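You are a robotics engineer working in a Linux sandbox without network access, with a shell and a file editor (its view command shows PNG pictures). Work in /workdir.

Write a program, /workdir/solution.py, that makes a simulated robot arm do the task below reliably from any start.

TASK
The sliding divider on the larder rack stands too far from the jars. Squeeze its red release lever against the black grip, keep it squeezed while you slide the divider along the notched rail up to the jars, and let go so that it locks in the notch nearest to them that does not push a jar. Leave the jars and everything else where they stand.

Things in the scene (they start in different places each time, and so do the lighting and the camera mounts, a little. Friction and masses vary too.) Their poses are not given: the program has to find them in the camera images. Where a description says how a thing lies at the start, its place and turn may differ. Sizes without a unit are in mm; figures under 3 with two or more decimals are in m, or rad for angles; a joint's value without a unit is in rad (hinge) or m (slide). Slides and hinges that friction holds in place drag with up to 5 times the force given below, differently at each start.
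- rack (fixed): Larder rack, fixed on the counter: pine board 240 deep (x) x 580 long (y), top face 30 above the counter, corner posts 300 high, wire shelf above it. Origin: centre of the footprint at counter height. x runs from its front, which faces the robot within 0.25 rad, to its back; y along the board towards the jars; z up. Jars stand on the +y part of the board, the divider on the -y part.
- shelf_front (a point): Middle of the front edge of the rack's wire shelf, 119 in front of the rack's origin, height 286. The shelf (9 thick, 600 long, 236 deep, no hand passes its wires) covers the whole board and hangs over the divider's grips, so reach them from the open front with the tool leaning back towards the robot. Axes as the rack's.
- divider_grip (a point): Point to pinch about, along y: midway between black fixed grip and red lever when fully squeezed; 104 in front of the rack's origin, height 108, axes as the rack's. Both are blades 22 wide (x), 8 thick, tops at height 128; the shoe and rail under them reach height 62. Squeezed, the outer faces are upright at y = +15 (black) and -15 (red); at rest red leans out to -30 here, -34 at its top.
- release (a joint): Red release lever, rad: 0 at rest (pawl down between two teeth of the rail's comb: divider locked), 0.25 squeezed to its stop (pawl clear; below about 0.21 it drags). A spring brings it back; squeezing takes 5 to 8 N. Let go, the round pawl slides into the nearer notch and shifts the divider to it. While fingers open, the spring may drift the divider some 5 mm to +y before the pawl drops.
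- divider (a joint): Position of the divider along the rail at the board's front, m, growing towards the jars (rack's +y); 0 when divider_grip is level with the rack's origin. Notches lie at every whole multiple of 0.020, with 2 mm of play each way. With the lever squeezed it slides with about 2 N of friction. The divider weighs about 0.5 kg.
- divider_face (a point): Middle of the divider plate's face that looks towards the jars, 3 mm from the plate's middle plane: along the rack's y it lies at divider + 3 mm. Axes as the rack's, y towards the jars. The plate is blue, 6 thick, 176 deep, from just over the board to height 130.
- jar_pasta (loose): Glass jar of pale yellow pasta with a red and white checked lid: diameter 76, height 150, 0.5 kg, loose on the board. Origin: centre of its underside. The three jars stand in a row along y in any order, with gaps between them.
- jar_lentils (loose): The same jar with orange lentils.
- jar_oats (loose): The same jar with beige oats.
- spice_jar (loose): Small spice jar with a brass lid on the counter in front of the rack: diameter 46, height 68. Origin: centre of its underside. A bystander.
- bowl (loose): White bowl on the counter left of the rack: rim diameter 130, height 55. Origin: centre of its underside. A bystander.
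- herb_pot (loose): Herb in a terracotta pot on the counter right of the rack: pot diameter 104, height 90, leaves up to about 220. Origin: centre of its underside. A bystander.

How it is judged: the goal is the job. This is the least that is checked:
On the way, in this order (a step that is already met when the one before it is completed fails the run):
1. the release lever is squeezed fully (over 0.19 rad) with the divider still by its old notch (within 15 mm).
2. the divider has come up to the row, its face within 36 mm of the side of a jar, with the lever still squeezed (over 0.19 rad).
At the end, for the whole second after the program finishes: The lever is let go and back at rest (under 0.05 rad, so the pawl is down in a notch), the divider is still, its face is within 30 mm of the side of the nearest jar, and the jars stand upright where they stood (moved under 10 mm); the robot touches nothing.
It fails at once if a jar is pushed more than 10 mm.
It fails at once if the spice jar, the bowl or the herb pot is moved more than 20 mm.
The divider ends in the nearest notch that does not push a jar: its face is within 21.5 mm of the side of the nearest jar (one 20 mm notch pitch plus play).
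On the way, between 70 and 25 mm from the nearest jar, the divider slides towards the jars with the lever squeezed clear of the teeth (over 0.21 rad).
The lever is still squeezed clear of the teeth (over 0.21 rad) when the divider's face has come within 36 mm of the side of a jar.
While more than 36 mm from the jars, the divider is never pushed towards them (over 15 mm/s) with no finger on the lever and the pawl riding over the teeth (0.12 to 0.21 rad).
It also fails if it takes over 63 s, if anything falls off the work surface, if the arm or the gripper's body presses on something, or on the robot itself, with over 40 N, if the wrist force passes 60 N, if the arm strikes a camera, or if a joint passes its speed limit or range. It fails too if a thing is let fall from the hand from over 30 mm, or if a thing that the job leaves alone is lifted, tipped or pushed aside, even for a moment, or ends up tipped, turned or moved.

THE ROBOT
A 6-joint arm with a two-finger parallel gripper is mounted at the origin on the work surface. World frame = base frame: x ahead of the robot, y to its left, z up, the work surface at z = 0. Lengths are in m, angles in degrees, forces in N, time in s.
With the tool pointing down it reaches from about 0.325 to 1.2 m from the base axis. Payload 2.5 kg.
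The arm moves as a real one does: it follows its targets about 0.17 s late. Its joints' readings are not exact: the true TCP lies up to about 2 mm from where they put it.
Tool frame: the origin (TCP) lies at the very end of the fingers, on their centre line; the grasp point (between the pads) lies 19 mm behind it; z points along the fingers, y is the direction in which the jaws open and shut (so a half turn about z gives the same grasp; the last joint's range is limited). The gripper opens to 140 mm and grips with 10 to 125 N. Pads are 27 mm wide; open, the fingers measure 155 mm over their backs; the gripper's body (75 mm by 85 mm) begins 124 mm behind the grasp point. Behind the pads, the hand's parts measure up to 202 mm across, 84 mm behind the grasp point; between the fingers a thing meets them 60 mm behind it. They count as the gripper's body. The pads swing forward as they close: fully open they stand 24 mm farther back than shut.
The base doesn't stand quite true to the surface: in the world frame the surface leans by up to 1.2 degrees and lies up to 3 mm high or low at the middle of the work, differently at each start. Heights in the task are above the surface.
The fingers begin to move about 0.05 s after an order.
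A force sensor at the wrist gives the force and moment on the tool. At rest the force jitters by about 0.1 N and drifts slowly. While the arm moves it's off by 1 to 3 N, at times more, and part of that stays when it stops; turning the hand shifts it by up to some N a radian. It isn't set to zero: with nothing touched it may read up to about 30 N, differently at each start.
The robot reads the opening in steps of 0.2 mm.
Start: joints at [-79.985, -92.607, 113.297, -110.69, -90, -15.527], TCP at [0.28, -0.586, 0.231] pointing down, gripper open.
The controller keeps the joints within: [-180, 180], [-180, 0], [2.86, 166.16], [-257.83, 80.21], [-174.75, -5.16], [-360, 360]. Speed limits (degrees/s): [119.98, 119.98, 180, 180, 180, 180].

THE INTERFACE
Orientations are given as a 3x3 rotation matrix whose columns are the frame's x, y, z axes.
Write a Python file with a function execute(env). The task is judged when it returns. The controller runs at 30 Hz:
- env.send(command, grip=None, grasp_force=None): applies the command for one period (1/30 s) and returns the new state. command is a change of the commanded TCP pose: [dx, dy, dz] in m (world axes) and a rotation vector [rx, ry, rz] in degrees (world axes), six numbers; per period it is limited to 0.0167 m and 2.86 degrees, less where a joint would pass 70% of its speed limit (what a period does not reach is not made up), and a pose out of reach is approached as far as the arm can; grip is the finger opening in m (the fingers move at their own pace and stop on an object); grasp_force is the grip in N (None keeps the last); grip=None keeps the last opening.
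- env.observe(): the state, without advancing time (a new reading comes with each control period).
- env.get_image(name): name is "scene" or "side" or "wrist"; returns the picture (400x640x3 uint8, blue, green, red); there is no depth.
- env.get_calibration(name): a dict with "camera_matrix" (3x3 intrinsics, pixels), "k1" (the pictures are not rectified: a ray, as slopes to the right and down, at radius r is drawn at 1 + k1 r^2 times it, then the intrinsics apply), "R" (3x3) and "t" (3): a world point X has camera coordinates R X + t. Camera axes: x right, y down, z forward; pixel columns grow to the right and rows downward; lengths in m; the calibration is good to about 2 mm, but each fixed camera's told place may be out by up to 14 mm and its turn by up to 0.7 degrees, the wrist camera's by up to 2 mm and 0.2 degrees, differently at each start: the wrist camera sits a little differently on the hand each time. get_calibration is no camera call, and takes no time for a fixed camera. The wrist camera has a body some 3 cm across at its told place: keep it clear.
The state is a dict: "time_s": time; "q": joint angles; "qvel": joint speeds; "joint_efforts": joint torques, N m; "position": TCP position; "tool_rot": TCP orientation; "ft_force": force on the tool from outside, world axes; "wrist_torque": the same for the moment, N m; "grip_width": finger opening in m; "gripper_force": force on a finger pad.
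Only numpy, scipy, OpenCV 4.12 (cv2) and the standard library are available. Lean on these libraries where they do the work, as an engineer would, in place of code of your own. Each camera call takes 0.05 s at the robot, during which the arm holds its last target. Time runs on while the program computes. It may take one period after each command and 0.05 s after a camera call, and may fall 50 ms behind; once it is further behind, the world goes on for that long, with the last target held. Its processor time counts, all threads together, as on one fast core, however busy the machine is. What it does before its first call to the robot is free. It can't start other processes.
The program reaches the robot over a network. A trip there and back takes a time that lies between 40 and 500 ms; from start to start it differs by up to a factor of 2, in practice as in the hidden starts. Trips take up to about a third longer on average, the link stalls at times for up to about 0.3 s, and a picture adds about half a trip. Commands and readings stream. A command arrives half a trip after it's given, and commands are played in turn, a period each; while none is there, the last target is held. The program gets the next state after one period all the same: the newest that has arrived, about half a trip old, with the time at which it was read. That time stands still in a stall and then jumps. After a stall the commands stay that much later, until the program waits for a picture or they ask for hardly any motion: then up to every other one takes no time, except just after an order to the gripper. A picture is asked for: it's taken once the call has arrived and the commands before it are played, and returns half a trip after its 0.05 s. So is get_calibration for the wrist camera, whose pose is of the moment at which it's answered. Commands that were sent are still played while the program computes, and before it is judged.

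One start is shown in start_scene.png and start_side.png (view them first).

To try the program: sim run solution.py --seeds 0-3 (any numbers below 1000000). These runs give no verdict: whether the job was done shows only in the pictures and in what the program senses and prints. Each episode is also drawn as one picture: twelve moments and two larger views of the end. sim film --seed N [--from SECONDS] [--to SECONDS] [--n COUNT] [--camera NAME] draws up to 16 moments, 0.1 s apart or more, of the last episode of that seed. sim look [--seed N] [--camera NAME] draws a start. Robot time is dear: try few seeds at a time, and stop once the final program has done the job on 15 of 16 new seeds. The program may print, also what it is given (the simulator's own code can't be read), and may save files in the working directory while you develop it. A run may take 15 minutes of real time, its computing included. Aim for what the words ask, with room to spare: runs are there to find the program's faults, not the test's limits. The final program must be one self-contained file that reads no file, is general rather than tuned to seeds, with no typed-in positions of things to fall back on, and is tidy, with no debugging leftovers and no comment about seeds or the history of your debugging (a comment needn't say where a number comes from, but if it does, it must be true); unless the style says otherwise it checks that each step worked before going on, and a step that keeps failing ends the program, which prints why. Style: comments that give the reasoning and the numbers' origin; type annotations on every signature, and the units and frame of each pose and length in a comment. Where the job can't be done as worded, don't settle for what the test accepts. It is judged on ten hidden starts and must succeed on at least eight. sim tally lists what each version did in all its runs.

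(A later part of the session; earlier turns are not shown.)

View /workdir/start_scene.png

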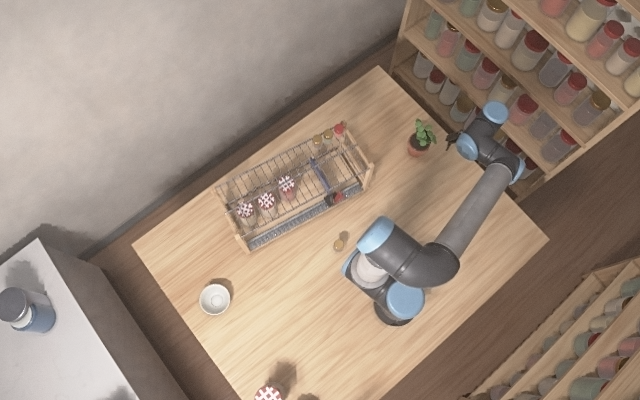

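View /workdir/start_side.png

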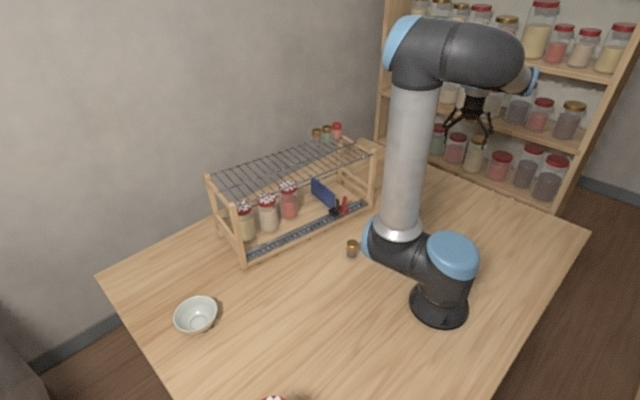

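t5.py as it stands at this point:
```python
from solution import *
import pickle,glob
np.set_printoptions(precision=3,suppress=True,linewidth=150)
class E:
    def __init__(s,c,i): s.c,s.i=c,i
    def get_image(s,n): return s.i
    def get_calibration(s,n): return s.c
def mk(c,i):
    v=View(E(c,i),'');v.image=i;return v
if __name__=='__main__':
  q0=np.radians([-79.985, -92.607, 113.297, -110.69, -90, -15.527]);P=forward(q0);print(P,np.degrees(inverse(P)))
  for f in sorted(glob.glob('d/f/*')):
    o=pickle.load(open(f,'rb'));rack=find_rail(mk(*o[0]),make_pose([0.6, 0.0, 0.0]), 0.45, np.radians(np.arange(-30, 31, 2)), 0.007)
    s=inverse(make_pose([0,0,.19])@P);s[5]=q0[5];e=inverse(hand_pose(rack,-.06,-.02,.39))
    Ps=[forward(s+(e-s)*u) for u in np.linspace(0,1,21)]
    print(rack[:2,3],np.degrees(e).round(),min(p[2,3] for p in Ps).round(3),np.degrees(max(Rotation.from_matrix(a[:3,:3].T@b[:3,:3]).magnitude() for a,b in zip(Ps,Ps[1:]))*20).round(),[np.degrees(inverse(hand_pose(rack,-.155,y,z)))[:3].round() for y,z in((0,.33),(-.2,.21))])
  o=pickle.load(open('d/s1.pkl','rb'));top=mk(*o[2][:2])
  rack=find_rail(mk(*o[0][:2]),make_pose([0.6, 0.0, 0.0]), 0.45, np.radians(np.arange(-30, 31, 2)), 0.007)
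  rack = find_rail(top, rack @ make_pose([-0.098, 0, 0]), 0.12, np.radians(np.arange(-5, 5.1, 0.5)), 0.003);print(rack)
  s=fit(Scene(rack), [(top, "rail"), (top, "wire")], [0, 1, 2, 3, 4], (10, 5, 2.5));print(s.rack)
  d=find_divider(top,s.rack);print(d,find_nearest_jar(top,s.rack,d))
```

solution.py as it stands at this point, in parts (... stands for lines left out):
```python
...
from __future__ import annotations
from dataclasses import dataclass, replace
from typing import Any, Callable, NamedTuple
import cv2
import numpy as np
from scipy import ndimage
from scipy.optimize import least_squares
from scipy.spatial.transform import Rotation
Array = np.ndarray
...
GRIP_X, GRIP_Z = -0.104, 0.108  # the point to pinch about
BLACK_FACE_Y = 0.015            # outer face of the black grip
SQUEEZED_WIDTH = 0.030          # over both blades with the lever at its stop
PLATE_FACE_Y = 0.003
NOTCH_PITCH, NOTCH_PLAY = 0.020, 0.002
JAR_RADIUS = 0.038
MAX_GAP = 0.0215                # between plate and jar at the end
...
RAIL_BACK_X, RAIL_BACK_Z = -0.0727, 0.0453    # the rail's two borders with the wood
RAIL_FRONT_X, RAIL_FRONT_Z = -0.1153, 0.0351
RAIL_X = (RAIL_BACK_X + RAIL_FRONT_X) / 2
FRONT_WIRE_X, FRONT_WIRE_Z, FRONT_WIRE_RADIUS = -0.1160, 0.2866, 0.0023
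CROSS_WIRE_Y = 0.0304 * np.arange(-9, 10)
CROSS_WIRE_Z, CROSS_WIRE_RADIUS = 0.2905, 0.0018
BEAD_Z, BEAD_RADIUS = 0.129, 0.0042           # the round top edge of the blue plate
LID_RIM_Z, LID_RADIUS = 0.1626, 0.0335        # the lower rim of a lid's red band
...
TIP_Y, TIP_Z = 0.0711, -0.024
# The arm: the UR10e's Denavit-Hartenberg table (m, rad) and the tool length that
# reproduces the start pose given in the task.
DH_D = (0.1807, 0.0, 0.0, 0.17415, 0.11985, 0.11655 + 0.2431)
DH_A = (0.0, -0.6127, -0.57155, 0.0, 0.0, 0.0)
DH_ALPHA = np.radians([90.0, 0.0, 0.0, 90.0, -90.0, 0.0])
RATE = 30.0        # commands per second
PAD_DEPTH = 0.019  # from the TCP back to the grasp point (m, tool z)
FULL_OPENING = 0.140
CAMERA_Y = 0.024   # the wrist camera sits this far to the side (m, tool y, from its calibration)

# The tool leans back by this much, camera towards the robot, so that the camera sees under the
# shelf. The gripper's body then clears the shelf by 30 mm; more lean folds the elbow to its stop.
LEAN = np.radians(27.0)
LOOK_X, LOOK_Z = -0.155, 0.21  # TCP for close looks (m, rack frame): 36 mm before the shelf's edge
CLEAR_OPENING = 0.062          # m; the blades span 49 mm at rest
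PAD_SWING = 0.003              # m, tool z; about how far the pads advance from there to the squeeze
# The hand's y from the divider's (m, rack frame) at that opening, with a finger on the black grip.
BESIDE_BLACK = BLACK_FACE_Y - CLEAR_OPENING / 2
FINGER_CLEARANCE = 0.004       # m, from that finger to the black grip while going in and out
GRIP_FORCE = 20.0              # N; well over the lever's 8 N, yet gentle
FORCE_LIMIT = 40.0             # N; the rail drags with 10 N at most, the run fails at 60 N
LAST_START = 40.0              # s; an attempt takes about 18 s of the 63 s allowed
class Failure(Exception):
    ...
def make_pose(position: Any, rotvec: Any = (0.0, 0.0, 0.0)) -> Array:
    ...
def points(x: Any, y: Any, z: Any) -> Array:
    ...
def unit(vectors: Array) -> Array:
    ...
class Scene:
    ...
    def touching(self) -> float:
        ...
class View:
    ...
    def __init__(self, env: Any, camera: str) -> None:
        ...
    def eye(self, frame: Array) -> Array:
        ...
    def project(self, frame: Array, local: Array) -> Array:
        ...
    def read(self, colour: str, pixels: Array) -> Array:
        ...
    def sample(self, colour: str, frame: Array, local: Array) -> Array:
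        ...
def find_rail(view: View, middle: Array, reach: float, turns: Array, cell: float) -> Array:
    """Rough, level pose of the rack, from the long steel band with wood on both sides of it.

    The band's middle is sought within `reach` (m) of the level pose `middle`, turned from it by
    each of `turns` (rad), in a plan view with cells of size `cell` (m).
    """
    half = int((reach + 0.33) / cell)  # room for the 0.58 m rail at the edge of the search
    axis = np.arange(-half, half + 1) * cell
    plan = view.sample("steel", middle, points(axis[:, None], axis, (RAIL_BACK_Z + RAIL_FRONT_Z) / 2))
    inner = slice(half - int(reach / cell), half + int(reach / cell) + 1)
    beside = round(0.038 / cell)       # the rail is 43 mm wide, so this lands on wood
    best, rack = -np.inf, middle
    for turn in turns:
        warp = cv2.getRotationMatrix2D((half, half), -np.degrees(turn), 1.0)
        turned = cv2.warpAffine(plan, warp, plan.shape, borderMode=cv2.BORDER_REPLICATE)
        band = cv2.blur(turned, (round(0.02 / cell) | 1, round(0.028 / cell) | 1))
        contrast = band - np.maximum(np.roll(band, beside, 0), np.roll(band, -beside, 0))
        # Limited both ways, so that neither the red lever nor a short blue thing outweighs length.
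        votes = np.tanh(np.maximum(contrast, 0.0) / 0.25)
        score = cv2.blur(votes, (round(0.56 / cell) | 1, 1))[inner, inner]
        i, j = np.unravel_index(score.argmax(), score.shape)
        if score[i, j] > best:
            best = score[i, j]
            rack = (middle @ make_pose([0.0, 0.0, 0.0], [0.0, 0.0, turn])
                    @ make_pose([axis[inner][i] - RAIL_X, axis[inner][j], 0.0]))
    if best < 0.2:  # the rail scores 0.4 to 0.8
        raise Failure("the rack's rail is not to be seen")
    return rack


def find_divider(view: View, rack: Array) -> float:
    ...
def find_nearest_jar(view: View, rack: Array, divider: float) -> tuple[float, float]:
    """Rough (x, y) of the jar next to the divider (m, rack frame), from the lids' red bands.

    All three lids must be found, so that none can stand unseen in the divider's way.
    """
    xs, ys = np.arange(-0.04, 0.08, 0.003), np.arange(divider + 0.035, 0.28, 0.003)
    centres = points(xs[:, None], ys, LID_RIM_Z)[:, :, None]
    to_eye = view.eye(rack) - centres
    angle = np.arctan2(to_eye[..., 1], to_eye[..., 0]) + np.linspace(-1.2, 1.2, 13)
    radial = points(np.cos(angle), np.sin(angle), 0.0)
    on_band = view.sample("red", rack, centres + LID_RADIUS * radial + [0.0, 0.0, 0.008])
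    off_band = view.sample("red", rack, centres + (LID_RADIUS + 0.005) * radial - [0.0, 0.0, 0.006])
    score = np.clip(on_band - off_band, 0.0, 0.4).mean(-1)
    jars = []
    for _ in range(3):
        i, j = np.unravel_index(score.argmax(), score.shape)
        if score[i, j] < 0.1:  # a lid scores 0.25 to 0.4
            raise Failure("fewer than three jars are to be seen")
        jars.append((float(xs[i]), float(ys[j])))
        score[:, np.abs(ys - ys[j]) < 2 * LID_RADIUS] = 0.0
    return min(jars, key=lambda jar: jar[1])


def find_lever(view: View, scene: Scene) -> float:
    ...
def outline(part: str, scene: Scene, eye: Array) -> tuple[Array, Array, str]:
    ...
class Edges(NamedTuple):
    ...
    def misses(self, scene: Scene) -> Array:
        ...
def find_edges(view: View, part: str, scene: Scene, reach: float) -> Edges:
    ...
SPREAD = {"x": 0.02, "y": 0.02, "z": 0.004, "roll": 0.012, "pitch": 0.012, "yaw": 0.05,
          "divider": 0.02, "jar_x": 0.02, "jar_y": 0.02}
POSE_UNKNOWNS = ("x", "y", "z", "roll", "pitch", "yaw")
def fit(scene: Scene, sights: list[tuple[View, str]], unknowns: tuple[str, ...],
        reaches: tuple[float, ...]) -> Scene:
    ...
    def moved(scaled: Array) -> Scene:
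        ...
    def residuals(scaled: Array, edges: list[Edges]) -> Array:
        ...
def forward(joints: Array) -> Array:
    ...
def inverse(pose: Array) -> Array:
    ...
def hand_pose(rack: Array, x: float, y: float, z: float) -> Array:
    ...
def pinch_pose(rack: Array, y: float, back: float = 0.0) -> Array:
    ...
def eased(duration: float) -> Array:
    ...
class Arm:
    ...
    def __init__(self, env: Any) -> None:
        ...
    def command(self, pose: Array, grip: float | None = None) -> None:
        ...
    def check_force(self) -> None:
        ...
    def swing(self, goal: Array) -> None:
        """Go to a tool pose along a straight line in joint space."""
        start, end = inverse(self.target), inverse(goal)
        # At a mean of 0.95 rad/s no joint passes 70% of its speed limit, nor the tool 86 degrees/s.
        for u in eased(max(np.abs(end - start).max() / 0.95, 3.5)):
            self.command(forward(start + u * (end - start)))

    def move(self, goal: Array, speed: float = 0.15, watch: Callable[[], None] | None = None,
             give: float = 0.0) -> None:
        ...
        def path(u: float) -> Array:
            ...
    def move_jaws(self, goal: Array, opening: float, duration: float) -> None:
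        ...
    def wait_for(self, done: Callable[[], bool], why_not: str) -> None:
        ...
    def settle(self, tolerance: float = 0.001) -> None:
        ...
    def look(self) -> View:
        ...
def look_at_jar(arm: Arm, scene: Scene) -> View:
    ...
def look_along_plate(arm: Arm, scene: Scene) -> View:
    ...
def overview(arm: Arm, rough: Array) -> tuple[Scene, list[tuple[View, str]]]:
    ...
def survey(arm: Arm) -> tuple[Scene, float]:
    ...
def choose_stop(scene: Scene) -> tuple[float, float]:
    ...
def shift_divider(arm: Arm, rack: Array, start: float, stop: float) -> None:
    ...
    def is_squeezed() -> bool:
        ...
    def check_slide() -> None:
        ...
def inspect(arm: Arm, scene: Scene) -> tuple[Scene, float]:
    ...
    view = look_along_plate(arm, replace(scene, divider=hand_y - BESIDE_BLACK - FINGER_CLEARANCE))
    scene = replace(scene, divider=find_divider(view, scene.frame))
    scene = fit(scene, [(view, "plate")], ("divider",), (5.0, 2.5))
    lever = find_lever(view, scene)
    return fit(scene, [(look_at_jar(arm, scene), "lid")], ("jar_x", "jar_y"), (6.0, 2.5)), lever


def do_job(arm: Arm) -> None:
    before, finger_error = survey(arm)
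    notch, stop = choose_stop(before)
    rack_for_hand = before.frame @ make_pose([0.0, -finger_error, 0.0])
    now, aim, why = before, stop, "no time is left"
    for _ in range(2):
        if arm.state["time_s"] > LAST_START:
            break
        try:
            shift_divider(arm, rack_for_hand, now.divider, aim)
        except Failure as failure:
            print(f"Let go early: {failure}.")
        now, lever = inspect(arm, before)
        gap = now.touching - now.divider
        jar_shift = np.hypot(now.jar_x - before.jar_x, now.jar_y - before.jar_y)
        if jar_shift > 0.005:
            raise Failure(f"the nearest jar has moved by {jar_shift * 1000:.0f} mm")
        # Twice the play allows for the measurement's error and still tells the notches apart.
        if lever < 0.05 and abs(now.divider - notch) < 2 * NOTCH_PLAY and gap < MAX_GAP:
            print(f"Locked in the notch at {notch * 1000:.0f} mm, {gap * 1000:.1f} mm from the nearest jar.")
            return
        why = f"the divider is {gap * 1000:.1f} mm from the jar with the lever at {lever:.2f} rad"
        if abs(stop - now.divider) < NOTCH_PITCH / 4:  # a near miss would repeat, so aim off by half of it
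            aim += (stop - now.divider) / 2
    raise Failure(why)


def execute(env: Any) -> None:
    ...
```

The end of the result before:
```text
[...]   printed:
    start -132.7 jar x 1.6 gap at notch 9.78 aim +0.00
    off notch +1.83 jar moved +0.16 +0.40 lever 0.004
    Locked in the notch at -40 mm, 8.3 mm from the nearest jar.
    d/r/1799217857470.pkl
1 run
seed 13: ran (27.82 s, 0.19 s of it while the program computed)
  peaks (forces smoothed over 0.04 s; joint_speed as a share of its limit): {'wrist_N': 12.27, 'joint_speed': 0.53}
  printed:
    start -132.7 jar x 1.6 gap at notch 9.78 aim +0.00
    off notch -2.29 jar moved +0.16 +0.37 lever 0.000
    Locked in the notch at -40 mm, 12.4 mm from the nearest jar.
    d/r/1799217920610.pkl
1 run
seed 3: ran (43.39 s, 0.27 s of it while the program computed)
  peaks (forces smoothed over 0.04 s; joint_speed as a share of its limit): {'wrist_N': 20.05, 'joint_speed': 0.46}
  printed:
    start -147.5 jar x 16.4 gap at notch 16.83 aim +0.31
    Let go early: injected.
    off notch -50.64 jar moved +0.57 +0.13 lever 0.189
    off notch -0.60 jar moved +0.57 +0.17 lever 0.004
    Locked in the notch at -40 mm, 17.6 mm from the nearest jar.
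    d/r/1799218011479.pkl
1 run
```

```bash
cd /workdir; python3 - <<'E'
s=open('solution.py').read()
a='''            print(f"Locked in the notch at {notch * 1000:.0f} mm, {gap * 1000:.1f} mm from the nearest jar.")
'''
assert a in s
s=s.replace(a,'''            print(f"Locked in the notch at {notch * 1000:.0f} mm, {gap * 1000:.1f} mm from the nearest jar, "
                  f"which is seen within {jar_shift * 1000:.1f} mm of where it stood.")
''')
s=s.replace("def do_job(arm: Arm) -> None:\n",'def do_job(arm: Arm) -> None:\n    """Measure, shift the divider and check it, with one more try if it has not locked in its notch."""\n')
s=s.replace("  # the rail scores 0.4 to 0.8","  # the rail scores about 0.4 to 0.8").replace("  # a lid scores 0.25 to 0.4","  # a lid scores about 0.3")
s=s.replace("""        # At a mean of 0.95 rad/s no joint passes 70% of its speed limit, nor the tool 86 degrees/s.
""","""        # The last joint goes farthest: at a mean of 0.95 rad/s it stays under 70% of its speed limit.
        # In 3.5 s the tool's turn of up to 150 degrees stays under the controller's 86 degrees/s.
""")
s=s.replace("The gripper's body then clears the shelf by 30 mm; more lean folds the elbow to its stop.","The gripper's body then clears the shelf by some 25 mm; much more lean folds the elbow\n# to its stop when the rack is near.")
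s=s.replace("FULL_OPENING = 0.140\n","FULL_OPENING = 0.140  # m\n")
open('solution.py','w').write(s)
E
sed -n '24,75p;395,600p' solution.py; awk 'length>120' solution.py
```

```bash
cd /workdir; sim run solution.py --seeds 100-107 | grep -v drawn
```

```text

Array = np.ndarray

# From the task (m, rack frame; y values are relative to the divider).
GRIP_X, GRIP_Z = -0.104, 0.108  # the point to pinch about
BLACK_FACE_Y = 0.015            # outer face of the black grip
SQUEEZED_WIDTH = 0.030          # over both blades with the lever at its stop
PLATE_FACE_Y = 0.003
NOTCH_PITCH, NOTCH_PLAY = 0.020, 0.002
JAR_RADIUS = 0.038
MAX_GAP = 0.0215                # between plate and jar at the end

# Measured in wrist pictures of the rack (m, rack frame).
RAIL_BACK_X, RAIL_BACK_Z = -0.0727, 0.0453    # the rail's two borders with the wood
RAIL_FRONT_X, RAIL_FRONT_Z = -0.1153, 0.0351
RAIL_X = (RAIL_BACK_X + RAIL_FRONT_X) / 2
FRONT_WIRE_X, FRONT_WIRE_Z, FRONT_WIRE_RADIUS = -0.1160, 0.2866, 0.0023
CROSS_WIRE_Y = 0.0304 * np.arange(-9, 10)
CROSS_WIRE_Z, CROSS_WIRE_RADIUS = 0.2905, 0.0018
BEAD_Z, BEAD_RADIUS = 0.129, 0.0042           # the round top edge of the blue plate
LID_RIM_Z, LID_RADIUS = 0.1626, 0.0335        # the lower rim of a lid's red band
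# Tip edges of the fully open pads (m, tool frame): y as measured in the pictures, z from the task.
TIP_Y, TIP_Z = 0.0711, -0.024

# The arm: the UR10e's Denavit-Hartenberg table (m, rad) and the tool length that
# reproduces the start pose given in the task.
DH_D = (0.1807, 0.0, 0.0, 0.17415, 0.11985, 0.11655 + 0.2431)
DH_A = (0.0, -0.6127, -0.57155, 0.0, 0.0, 0.0)
DH_ALPHA = np.radians([90.0, 0.0, 0.0, 90.0, -90.0, 0.0])
RATE = 30.0        # commands per second
PAD_DEPTH = 0.019  # from the TCP back to the grasp point (m, tool z)
FULL_OPENING = 0.140  # m
CAMERA_Y = 0.024   # the wrist camera sits this far to the side (m, tool y, from its calibration)

# The tool leans back by this much, camera towards the robot, so that the camera sees under the
# shelf. The gripper's body then clears the shelf by some 25 mm; much more lean folds the elbow
# to its stop when the rack is near.
LEAN = np.radians(27.0)
LOOK_X, LOOK_Z = -0.155, 0.21  # TCP for close looks (m, rack frame): 36 mm before the shelf's edge
CLEAR_OPENING = 0.062          # m; the blades span 49 mm at rest
PAD_SWING = 0.003              # m, tool z; about how far the pads advance from there to the squeeze
# The hand's y from the divider's (m, rack frame) at that opening, with a finger on the black grip.
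BESIDE_BLACK = BLACK_FACE_Y - CLEAR_OPENING / 2
FINGER_CLEARANCE = 0.004       # m, from that finger to the black grip while going in and out
GRIP_FORCE = 20.0              # N; well over the lever's 8 N, yet gentle
FORCE_LIMIT = 40.0             # N; the rail drags with 10 N at most, the run fails at 60 N
LAST_START = 40.0              # s; an attempt takes about 18 s of the 63 s allowed


class Failure(Exception):
    """A step did not work; the message says why."""


    def check_force(self) -> None:
        force = np.linalg.norm(self.state["ft_force"] - self.free_force)
        if force > FORCE_LIMIT:
            raise Failure(f"the hand met {force:.0f} N")

    def swing(self, goal: Array) -> None:
        """Go to a tool pose along a straight line in joint space."""
        start, end = inverse(self.target), inverse(goal)
        # The last joint goes farthest: at a mean of 0.95 rad/s it stays under 70% of its speed limit.
        # In 3.5 s the tool's turn of up to 150 degrees stays under the controller's 86 degrees/s.
        for u in eased(max(np.abs(end - start).max() / 0.95, 3.5)):
            self.command(forward(start + u * (end - start)))

    def move(self, goal: Array, speed: float = 0.15, watch: Callable[[], None] | None = None,
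             give: float = 0.0) -> None:
        """Go straight to a tool pose at a mean speed (m/s), calling `watch` in every period.

        With `give` (m/s per N) the path drifts with any force across it.
        """
        start = self.target
        shift = goal[:3, 3] - start[:3, 3]
        turn = Rotation.from_matrix(start[:3, :3].T @ goal[:3, :3]).as_rotvec()

        def path(u: float) -> Array:
            return make_pose(u * shift) @ start @ make_pose([0.0, 0.0, 0.0], u * turn)

        # Near the base a small step of the hand is a large one of the joints.
        joint_travel = np.abs(np.diff([inverse(path(u)) for u in np.linspace(0.0, 1.0, 9)], axis=0)).max() * 8
        drift = np.zeros(3)  # m, world axes
        for u in eased(max(np.linalg.norm(shift) / speed, joint_travel / 0.6, 0.5)):
            self.command(make_pose(drift) @ path(u))
            if watch:
                watch()
            if give:
                force = self.state["ft_force"] - self.free_force
                drift += give / RATE * (force - (force @ unit(shift)) * unit(shift))

    def move_jaws(self, goal: Array, opening: float, duration: float) -> None:
        """Shift the tool to a pose and ramp the jaws to an opening (m) in step with it (s)."""
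        start, first = self.target, self.state["grip_width"]
        shift = goal[:3, 3] - start[:3, 3]
        progress = eased(duration)
        lead = round((0.17 - 0.05) * RATE)  # the arm follows 0.17 s late, the fingers 0.05 s
        for arm_u, jaw_u in zip(np.r_[progress, np.ones(lead)], np.r_[np.zeros(lead), progress]):
            self.command(make_pose(arm_u * shift) @ start, first + jaw_u * (opening - first))

    def wait_for(self, done: Callable[[], bool], why_not: str) -> None:
        """Hold still until the readings have met a condition for five periods, 3 s at most."""
        streak = 0
        for _ in range(int(3.0 * RATE)):
            self.command(self.target)
            streak = streak + 1 if done() else 0
            if streak == 5:
                return
        raise Failure(why_not)

    def settle(self, tolerance: float = 0.001) -> None:
        """Wait until the TCP rests within a tolerance (m) of its target."""
        self.wait_for(lambda: np.linalg.norm(self.state["position"] - self.target[:3, 3]) < tolerance
                      and np.abs(self.state["qvel"]).max() < 0.8,  # degrees/s
                      "the arm did not reach its target")

    def look(self) -> View:
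        """Come to rest, touching nothing; zero the force and take a wrist picture."""
        self.settle()
        self.free_force = np.array(self.state["ft_force"])
        return View(self.env, "wrist")


# ---------------------------------------------------------------- the job

def look_at_jar(arm: Arm, scene: Scene) -> View:
    """Picture with the camera nearly level with the jar in y, and the lid between the fingers."""
    arm.move(hand_pose(scene.frame, LOOK_X, scene.jar_y - CAMERA_Y / 2, LOOK_Z))
    return arm.look()


def look_along_plate(arm: Arm, scene: Scene) -> View:
    """Picture with the camera in the plate's plane, where an error in depth does not shift its y."""
    arm.move(hand_pose(scene.frame, LOOK_X, scene.divider - CAMERA_Y, LOOK_Z))
    return arm.look()


def overview(arm: Arm, rough: Array) -> tuple[Scene, list[tuple[View, str]]]:
    """First estimate of the scene from above the shelf, given the rack's rough pose.

    Also returns the parts that this picture adds to the final fit.
    """
    why = ""
    for x, y in ((-0.06, -0.02), (-0.04, 0.0)):  # m, rack frame; from the second, the wires hide other things
        arm.swing(hand_pose(rough, x, y, 0.40))
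        top = arm.look()
        sights = [(top, "rail"), (top, "front wire"), (top, "cross wires")]
        try:
            rack = find_rail(top, rough @ make_pose([RAIL_X, 0.0, 0.0]), 0.12,
                             np.radians(np.arange(-5.0, 5.1, 0.5)), 0.003)
            # The first reach allows for the counter's lean but is under half the wires' spacing.
            rack = fit(Scene(rack), sights, POSE_UNKNOWNS, (12.0, 5.0, 2.5)).frame
            divider = find_divider(top, rack)
            return Scene(rack, divider, *find_nearest_jar(top, rack, divider)), sights + [(top, "lid")]
        except Failure as failure:
            why = str(failure)
    raise Failure(why)


def survey(arm: Arm) -> tuple[Scene, float]:
    """Measure the scene, and how far (m, tool y) the fingers are from where the arm puts them."""
    # The search covers the counter in front of the robot and twice the rack's range of turn.
    rough = find_rail(View(arm.env, "scene"), make_pose([0.6, 0.0, 0.0]), 0.45,
                      np.radians(np.arange(-30.0, 31.0, 2.0)), 0.007)
    # Rise first, to cross over above the herb, the shelf and the things on it.
    arm.move(make_pose([0.0, 0.0, 0.45 - arm.target[2, 3]]) @ arm.target, 0.2)
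    scene, sights = overview(arm, rough)

    # Back out beyond the shelf's edge before going down.
    arm.move(hand_pose(scene.frame, LOOK_X, scene.jar_y - CAMERA_Y / 2, 0.33))
    at_jar = look_at_jar(arm, scene)
    at_plate = look_along_plate(arm, scene)
    sights += [(at_jar, "lid"), (at_jar, "rail"), (at_plate, "rail"), (at_plate, "plate")]
    scene = fit(scene, sights, tuple(SPREAD), (6.0, 3.0, 2.0))

    # The camera's error on the hand shifts the fingers in the picture just as it shifts the rack.
    seen_tool = fit(Scene(arm.target), [(at_plate, "finger tips")], ("y", "z"), (6.0, 2.5)).frame
    finger_error = float((np.linalg.inv(arm.target) @ seen_tool)[1, 3])
    return scene, finger_error


def choose_stop(scene: Scene) -> tuple[float, float]:
    """The nearest notch that leaves the jar alone, and where in its play to stop (m, rack y)."""
    least = 0.0005  # about the error of the jar's measured place
    notch = NOTCH_PITCH * np.floor((scene.touching - least) / NOTCH_PITCH)
    # The play gives room either way: stop short in a tight notch, far in one that leaves a wide gap.
    share = np.interp(scene.touching - notch, [least, 0.005, 0.016, NOTCH_PITCH], [-0.75, 0.0, 0.0, 0.75])
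    return float(notch), float(notch + share * NOTCH_PLAY)


def shift_divider(arm: Arm, rack: Array, start: float, stop: float) -> None:
    """Squeeze the lever, slide the divider from start to stop (m, y of the pose `rack`), let go.

    The spring would drive a freed divider towards the jars. So while the jaws close and open, the
    hand moves by half their travel: one finger stays at the black grip and only the other moves.
    """
    def is_squeezed() -> bool:
        # The pawl drags from 0.04 rad short of the stop, which is 3 mm at the lever's top.
        return abs(arm.state["grip_width"] - SQUEEZED_WIDTH) < 0.0025

    def check_slide() -> None:
        arm.check_force()
        if not is_squeezed():
            raise Failure("the lever slipped from the fingers")

    around = start + BESIDE_BLACK + FINGER_CLEARANCE  # the hand's y with the blades between its open jaws
    arm.command(arm.target, CLEAR_OPENING)
    arm.move(pinch_pose(rack, around, 0.06), 0.1)
    arm.wait_for(lambda: abs(arm.state["grip_width"] - CLEAR_OPENING) < 0.002, "the jaws did not move")
    try:
        arm.move(pinch_pose(rack, around, -PAD_SWING), 0.04, arm.check_force)
        arm.settle()
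        arm.move_jaws(pinch_pose(rack, start), SQUEEZED_WIDTH, 1.8)
        arm.command(arm.target, 0.0)
        arm.wait_for(lambda: is_squeezed() and arm.state["gripper_force"] > GRIP_FORCE / 2,
                     "the lever did not close to its stop")
        # A fraction of a degree between path and rail builds up 30 N. Giving way relieves that, and
        # is kept slow (under 1 mm/s at 20 N) because the force readings arrive late.
        arm.move(pinch_pose(rack, stop), 0.035, check_slide, give=4e-5)
        arm.settle(0.004)  # the arm flexes under the load
        # The rail's drag keeps the divider behind the hand by about 0.08 mm per N (measured).
        drag = np.clip((arm.free_force - arm.state["ft_force"]) @ rack[:3, 1], 0.0, 10.0)
        arm.move(arm.target @ make_pose([0.0, 8e-5 * drag, 0.0]), watch=check_slide)
    finally:
        if arm.state["grip_width"] < CLEAR_OPENING - 0.005:
            arm.move_jaws(arm.target @ make_pose([0.0, BESIDE_BLACK, PAD_SWING]), CLEAR_OPENING, 2.2)
            arm.wait_for(lambda: arm.state["grip_width"] > CLEAR_OPENING - 0.002, "the jaws did not open")
            arm.move(arm.target @ make_pose([0.0, FINGER_CLEARANCE, 0.0]))
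        arm.move(arm.target @ make_pose([0.0, 0.0, -0.07]), 0.08)
        arm.command(arm.target, FULL_OPENING)


def inspect(arm: Arm, scene: Scene) -> tuple[Scene, float]:
    """Measure the divider and the jar anew, and the lever's angle (rad)."""
    # The hand has just left the divider, so its own y (m, rack frame) tells where to look.
    hand_y = (np.linalg.inv(scene.frame) @ arm.target)[1, 3]
    view = look_along_plate(arm, replace(scene, divider=hand_y - BESIDE_BLACK - FINGER_CLEARANCE))
    scene = replace(scene, divider=find_divider(view, scene.frame))
    scene = fit(scene, [(view, "plate")], ("divider",), (5.0, 2.5))
    lever = find_lever(view, scene)
    return fit(scene, [(look_at_jar(arm, scene), "lid")], ("jar_x", "jar_y"), (6.0, 2.5)), lever


def do_job(arm: Arm) -> None:
    """Measure, shift the divider and check it, with one more try if it has not locked in its notch."""
    before, finger_error = survey(arm)
    notch, stop = choose_stop(before)
    rack_for_hand = before.frame @ make_pose([0.0, -finger_error, 0.0])
    now, aim, why = before, stop, "no time is left"
    for _ in range(2):
        if arm.state["time_s"] > LAST_START:
            break
        try:
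            shift_divider(arm, rack_for_hand, now.divider, aim)
        except Failure as failure:
            print(f"Let go early: {failure}.")
        now, lever = inspect(arm, before)
        gap = now.touching - now.divider
        jar_shift = np.hypot(now.jar_x - before.jar_x, now.jar_y - before.jar_y)
```

```text
seed 100: ran (30.36 s, 0.35 s of it while the program computed)
  peaks (forces smoothed over 0.04 s; joint_speed as a share of its limit): {'wrist_N': 12.23, 'joint_speed': 0.56}
  printed:
    Locked in the notch at -40 mm, 16.0 mm from the nearest jar, which is seen within 0.4 mm of where it stood.
seed 101: ran (28.97 s, 0.25 s of it while the program computed)
  peaks (forces smoothed over 0.04 s; joint_speed as a share of its limit): {'wrist_N': 12.94, 'joint_speed': 0.48}
  printed:
    Locked in the notch at -60 mm, 11.3 mm from the nearest jar, which is seen within 0.4 mm of where it stood.
seed 102: ran (9.72 s, 0.05 s of it while the program computed)
  peaks (forces smoothed over 0.04 s; joint_speed as a share of its limit): {'wrist_N': 3.67, 'joint_speed': 0.51}
  printed:
    Stopped: the arm did not reach its target.
seed 103: ran (31.32 s, 0.38 s of it while the program computed)
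  peaks (forces smoothed over 0.04 s; joint_speed as a share of its limit): {'wrist_N': 10.26, 'joint_speed': 0.46}
  printed:
    Locked in the notch at -20 mm, 14.4 mm from the nearest jar, which is seen within 0.3 mm of where it stood.
seed 104: ran (9.56 s)
  peaks (forces smoothed over 0.04 s; joint_speed as a share of its limit): {'wrist_N': 1.53, 'joint_speed': 0.52}
  printed:
    Stopped: the arm did not reach its target.
seed 105: ran (31.64 s, 0.37 s of it while the program computed)
  peaks (forces smoothed over 0.04 s; joint_speed as a share of its limit): {'wrist_N': 10.41, 'joint_speed': 0.56}
  printed:
    Locked in the notch at -40 mm, 3.4 mm from the nearest jar, which is seen within 0.6 mm of where it stood.
seed 106: ran (31.32 s, 0.36 s of it while the program computed)
  peaks (forces smoothed over 0.04 s; joint_speed as a share of its limit): {'wrist_N': 16.57, 'joint_speed': 0.5}
  printed:
    Locked in the notch at -60 mm, 16.4 mm from the nearest jar, which is seen within 0.3 mm of where it stood.
seed 107: ran (30.86 s, 0.26 s of it while the program computed)
  peaks (forces smoothed over 0.04 s; joint_speed as a share of its limit): {'wrist_N': 9.75, 'joint_speed': 0.43}
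  printed:
    Locked in the notch at -60 mm, 15.2 mm from the nearest jar, which is seen within 0.5 mm of where it stood.
8 run
```

```bash
cd /workdir; mv d/r/* d/old/; cat solution.py wrap.txt > dev.py; sim run dev.py --seeds 102,104 | grep -v drawn; cat > t17.py <<'E'
from t5 import *
for f in sorted(glob.glob('d/r/*')):
    im,cal,log=pickle.load(open(f,'rb'));c=np.array([l[0] for l in log]);s0=log[0][2];s=log[-1][2]
    R=Rotation.from_matrix(s0['tool_rot'])
    for x in c: R=Rotation.from_rotvec(x[3:],degrees=True)*R
    print(f,'max step',np.linalg.norm(c[:,:3],axis=1).max(),np.linalg.norm(c[:,3:],axis=1).max(),'err',(s['position']-s0['position']-c[:,:3].sum(0))*1e3,(Rotation.from_matrix(s['tool_rot'])*R.inv()).as_rotvec(degrees=True),s['q'],np.abs([l[2]['qvel'] for l in log]).max(0))
    print(np.array([np.abs(l[2]['qvel']).max() for l in log[-40:]]).round(1))
E
python3 t17.py
```

```text
seed 102: ran (9.65 s)
  peaks (forces smoothed over 0.04 s; joint_speed as a share of its limit): {'wrist_N': 3.79, 'joint_speed': 0.51}
  printed:
    Stopped: the arm did not reach its target.
    d/r/1799218223487.pkl
seed 104: ran (9.56 s)
  peaks (forces smoothed over 0.04 s; joint_speed as a share of its limit): {'wrist_N': 1.53, 'joint_speed': 0.52}
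  printed:
    Stopped: the arm did not reach its target.
    d/r/1799218207097.pkl
2 run
d/r/1799218207097.pkl max step 0.02025690220905354 2.1238503791754786 err [-47.56  -55.387   3.175] [-0.001 -0.002 -0.002] [  -5.413  -79.265   90.694 -128.32   -87.545  175.178] [36.41  10.141 31.595 36.248  3.025 94.057]
[0.1 0.1 0.1 0.1 0.  0.1 0.1 0.1 0.1 0.1 0.1 0.1 0.1 0.  0.1 0.1 0.1 0.1 0.1 0.1 0.1 0.1 0.1 0.  0.1 0.1 0.1 0.1 0.1 0.1 0.1 0.1 0.1 0.1 0.1 0.1 0.2
 0.1 0.2 0.1]
d/r/1799218223487.pkl max step 0.022868883382296677 2.0598193508875338 err [ -94.427 -127.952    6.725] [-0.003 -0.     0.001] [   0.507  -78.433   89.348 -127.911  -90.228  180.451] [36.841 12.187 31.59  36.183  2.81  90.957]
[0.1 0.1 0.1 0.1 0.2 0.2 0.1 0.1 0.1 0.2 0.1 0.2 0.1 0.1 0.1 0.1 0.1 0.1 0.1 0.1 0.1 0.1 0.1 0.1 0.1 0.1 0.1 0.1 0.  0.1 0.1 0.  0.1 0.1 0.1 0.2 0.1
 0.  0.1 0.1]
```

```bash
cd /workdir; cat > t18.py <<'E'
from t5 import *
I=[]
for f in sorted(glob.glob('d/r/*')):
    im,cal,log=pickle.load(open(f,'rb'));v=mk(cal[0],im[0][1])
    P=find_rail(v, make_pose([0.6, 0.0, 0.0]), 0.45, np.radians(np.arange(-30.0, 31.0, 2.0)), 0.007);print(P)
    z=v.image.copy();cv2.polylines(z,[v.project(P,np.array([[-.12,-.29,.03],[-.12,.29,.03],[.12,.29,.03],[.12,-.29,.03]])).round().astype(np.int32)],True,(0,255,0))
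    I.append(np.hstack([z,cv2.cvtColor((128+(v.colour['steel']+.3)*200).clip(0,255).astype(np.uint8),cv2.COLOR_GRAY2BGR)]))
cv2.imwrite('d/a.png',cv2.resize(np.vstack(I),None,fx=1.5,fy=1.5))
E
python3 t18.py
```

View /workdir/d/a.png

```text
[[1.    0.    0.    1.065]
 [0.    1.    0.    0.175]
 [0.    0.    1.    0.   ]
 [0.    0.    0.    1.   ]]
[[1.    0.    0.    1.107]
 [0.    1.    0.    0.329]
 [0.    0.    1.    0.   ]
 [0.    0.    0.    1.   ]]
```

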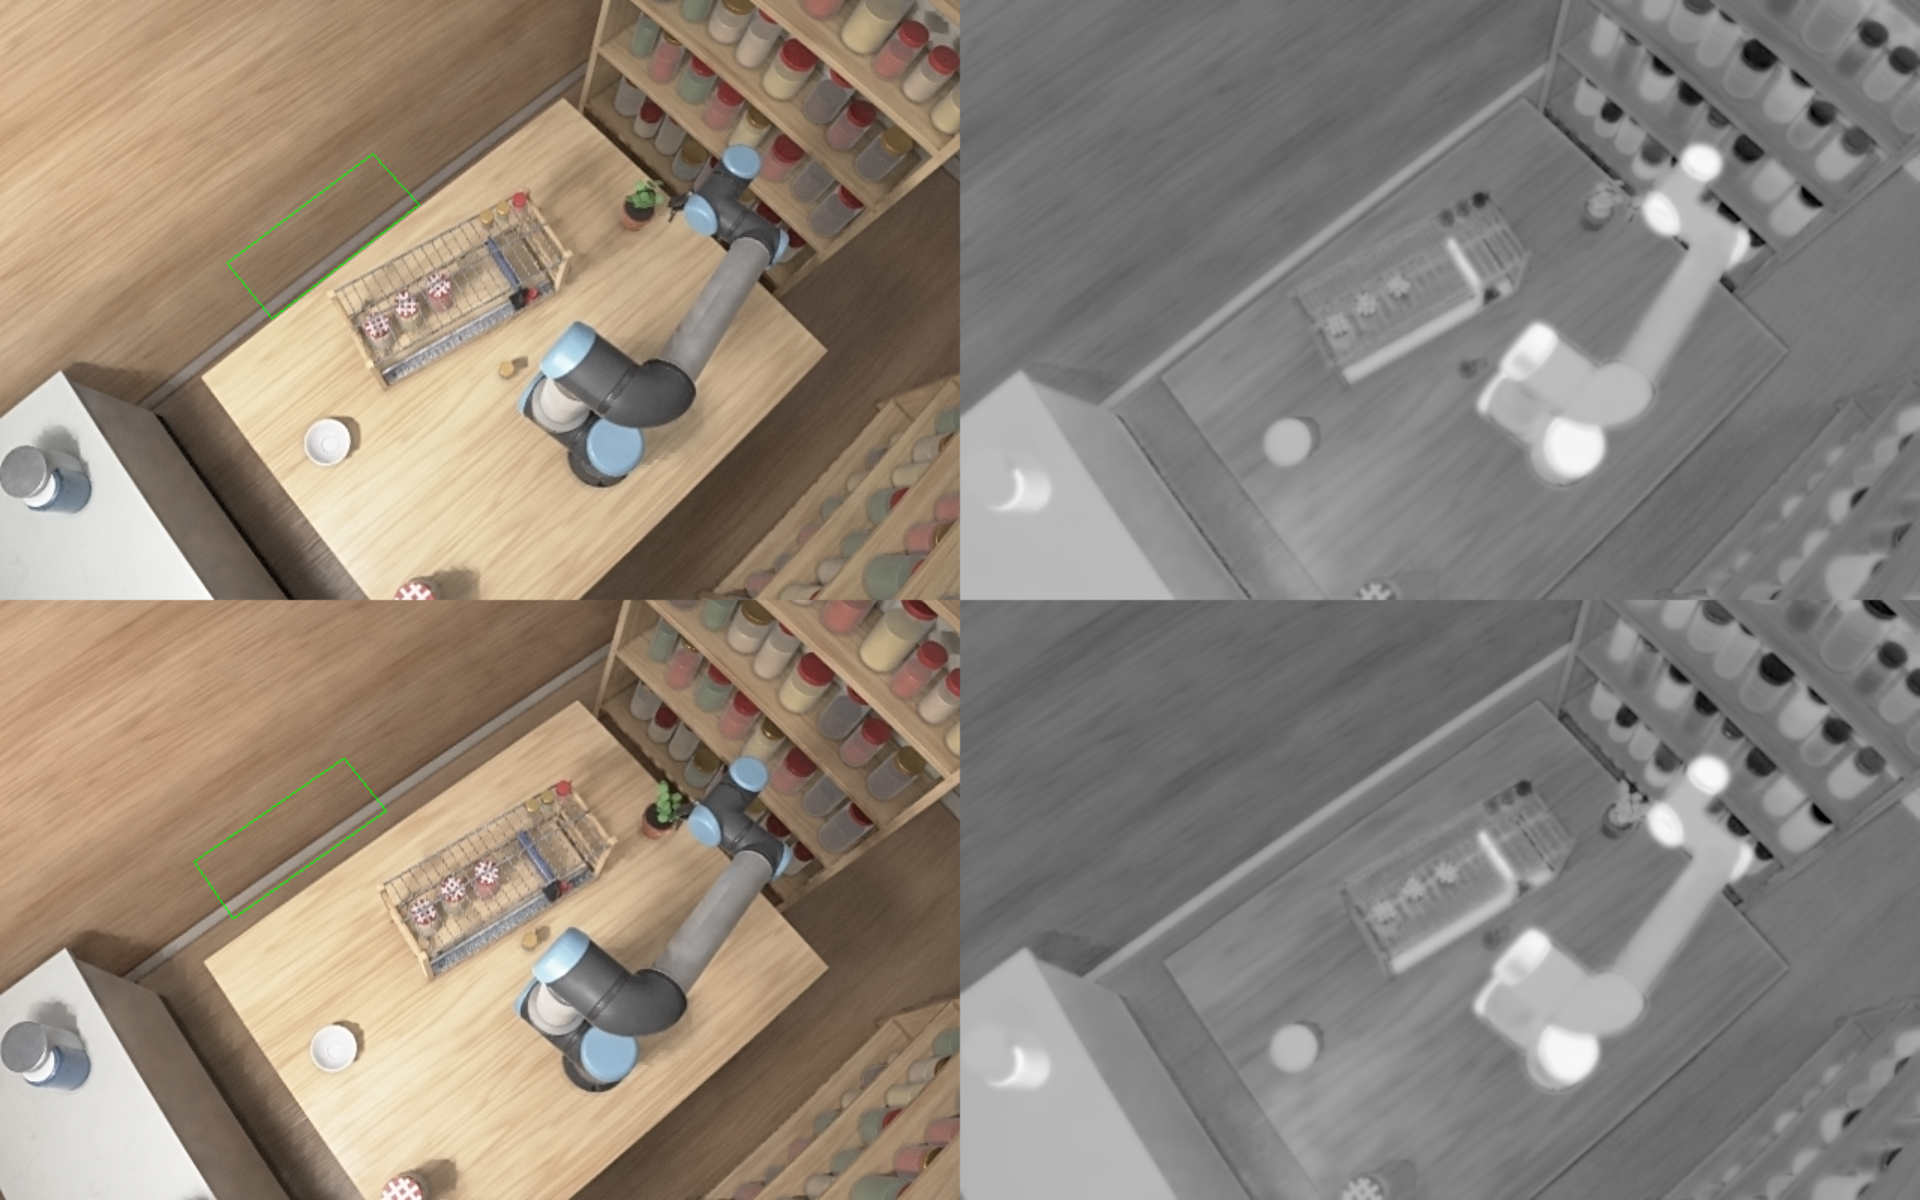

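```bash
cd /workdir; python3 - <<'E'
s=open('solution.py').read()
def rep(a,b):
    global s
    assert s.count(a)==1,a
    s=s.replace(a,b)
rep("half = int((reach + 0.33) / cell)  # room for the 0.58 m rail at the edge of the search","half = int((reach + 0.45) / cell)  # room for the 0.58 m rail and a stretch beyond its ends")
rep('''        score = cv2.blur(votes, (round(0.56 / cell) | 1, 1))[inner, inner]
''','''        # A band that runs on past either end, as a skirting board does, is not the rail.
        stretch, past = cv2.blur(votes, (round(0.1 / cell) | 1, 1)), round(0.36 / cell)
        runs_on = np.maximum(np.roll(stretch, past, 1), np.roll(stretch, -past, 1))
        score = (cv2.blur(votes, (round(0.56 / cell) | 1, 1)) - runs_on)[inner, inner]
''')
rep("make_pose([0.6, 0.0, 0.0]), 0.45,","make_pose([0.5, 0.0, 0.0]), 0.33,")
rep('''        # The last joint goes farthest: at a mean of 0.95 rad/s it stays under 70% of its speed limit.
        # In 3.5 s the tool's turn of up to 150 degrees stays under the controller's 86 degrees/s.
        for u in eased(max(np.abs(end - start).max() / 0.95, 3.5)):
''','''        samples = 20
        poses = np.array([forward(q) for q in np.linspace(start, end, samples + 1)])
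        turns = Rotation.from_matrix(poses[:, :3, :3])
        travel = samples * np.linalg.norm(np.diff(poses[:, :3, 3], axis=0), axis=1).max()
        turn = samples * (turns[1:] * turns[:-1].inv()).magnitude().max()
        # The controller allows 0.5 m/s, 1.5 rad/s and 70% of the joints' speed limits; 2.3 is the
        # easing's 1.9 and a margin.
        least = max(travel / 0.5, turn / 1.5, (np.abs(end - start) / (0.7 * JOINT_SPEEDS)).max())
        for u in eased(max(2.3 * least, 1.0)):
''')
rep("RATE = 30.0 ","JOINT_SPEEDS = np.radians([120.0, 120.0, 180.0, 180.0, 180.0, 180.0])  # limits, rad/s\nRATE = 30.0 ")
open('solution.py','w').write(s)
E
mkdir -p d/l; for s in $(seq 200 239); do p=$(sim look --seed $s | awk '{print $2}'); cp $p d/l/$s.png; done
cat > t19.py <<'E'
import re,types,sys
src=open('solution.py').read().replace("    if best < 0.2:","    global BEST;BEST=best\n    if best < -9:")
open('s_dbg.py','w').write(src)
import s_dbg as S,pickle,glob,cv2,numpy as np
class E:
    def __init__(s,c,i): s.c,s.i=c,i
    def get_image(s,n): return s.i
    def get_calibration(s,n): return s.c
L=[pickle.load(open(f,'rb'))[0] for f in sorted(glob.glob('d/f/*'))];c0=L[0][0];T=np.radians(np.arange(-30.0, 31.0, 2.0));tops=[]
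for f in sorted(glob.glob('d/r/*')+glob.glob('d/old/*')):
    im,cal,log=pickle.load(open(f,'rb'))
    if len(im)==1: L.append((cal[0],im[0][1]))
    else: tops.append((cal,im))
L+=[(c0,cv2.imread(f)) for f in sorted(glob.glob('d/l/*'))];I=[];sc=[]
for c,i in L:
    v=S.View(E(c,i),'');P=S.find_rail(v,S.make_pose([.5,0,0]),.33,T,.007);b=S.BEST
    S.find_rail(v,S.make_pose([1.0,0,0]),.2,T,.007);sc.append((round(float(b),2),round(float(S.BEST),2)))
    z=i.copy();cv2.polylines(z,[v.project(P,np.array([[-.12,-.29,.03],[-.12,.29,.03],[.12,.29,.03],[.12,-.29,.03]])).round().astype(np.int32)],True,(0,255,0));I.append(z[100:300,190:410])
print(sc);I+=[I[0]*0]*8
cv2.imwrite('d/a.png',np.vstack([np.hstack(I[i:i+8]) for i in range(0,64,8)]))
for cal,im in tops:
    r=S.find_rail(S.View(E(cal[0],im[0][1]),''),S.make_pose([.5,0,0]),.33,T,.007);top=S.View(E(cal[1],im[1][1]),'')
    r2=S.find_rail(top, r @ S.make_pose([S.RAIL_X, 0.0, 0.0]), 0.12,np.radians(np.arange(-5.0, 5.1, 0.5)), 0.003);b=S.BEST
    r3=S.fit(S.Scene(r2),[(top, "rail"), (top, "front wire"), (top, "cross wires")],S.POSE_UNKNOWNS,(12.,5.,2.5)).frame
    print(round(b,2),((np.linalg.inv(r3)@r)[:2,3]*1e3).round(),((np.linalg.inv(r3)@r2)[:2,3]*1e3).round(1),r3[2,:2].round(3))
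E
python3 t19.py
```

View /workdir/d/a.png

```text
[(0.55, 0.11), (0.53, 0.04), (0.57, 0.1), (0.57, 0.14), (0.53, 0.12), (0.52, 0.14), (0.57, 0.05), (0.58, 0.07), (0.49, 0.07), (0.49, 0.06), (0.57, 0.15), (0.62, 0.38), (0.4, 0.04), (0.58, 0.1), (0.43, 0.05), (0.5, 0.08), (0.52, 0.33), (0.5, 0.39), (0.55, 0.06), (0.48, 0.08), (0.5, 0.04), (0.52, 0.06), (0.48, 0.07), (0.6, 0.09), (0.45, 0.03), (0.5, 0.18), (0.49, 0.05), (0.48, 0.05), (0.43, 0.14), (0.43, 0.08), (0.52, 0.09), (0.44, 0.07), (0.55, 0.07), (0.47, 0.05), (0.42, 0.03), (0.41, 0.4), (0.55, 0.18), (0.42, 0.11), (0.44, 0.08), (0.54, 0.05), (0.51, 0.04), (0.49, 0.05), (0.59, 0.06), (0.53, 0.1), (0.42, 0.08), (0.52, 0.16), (0.55, 0.13), (0.39, 0.36), (0.49, 0.08), (0.52, 0.06), (0.4, 0.08), (0.44, 0.11), (0.53, 0.05), (0.55, 0.05), (0.44, 0.08), (0.56, 0.07), (0.39, 0.06), (0.54, 0.05)]
0.83 [-17.   2.] [ 1.3 -2.8] [0.003 0.016]
0.8 [21. 16.] [ 0.  -2.6] [-0.016  0.001]
0.8 [-1. -4.] [ 1.9 -1.3] [-0.008  0.018]
0.8 [-15.  -2.] [-3.3 -8.4] [-0.015 -0.007]
0.83 [-17.   2.] [ 1.3 -2.8] [0.002 0.016]
0.8 [-15.  -2.] [-0.2 -9.5] [-0.016 -0.007]
0.77 [10. 15.] [ 0.7 -2.5] [-0.022 -0.005]
0.8 [-15.  -2.] [-0.2 -9.5] [-0.016 -0.007]
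0.79 [ 23. -28.] [-3.5 -4.1] [-0.008  0.001]
0.76 [12.  4.] [ 3.  -2.2] [-0.021  0.001]
0.71 [17. 27.] [-4.3 -4.7] [ 0.011 -0.009]
0.81 [10. -1.] [-2.1 -3.5] [0.019 0.003]
0.78 [7. 1.] [ 0.8 -2.4] [-0.019  0.006]
0.76 [12.  4.] [ 3.  -2.2] [-0.021  0.001]
0.79 [ 23. -28.] [-3.5 -4.1] [-0.008  0.001]
0.78 [7. 1.] [ 0.8 -2.4] [-0.019  0.006]
0.78 [7. 1.] [ 0.8 -2.4] [-0.019  0.006]
0.81 [10. -1.] [-2.1 -3.5] [0.019 0.003]
```

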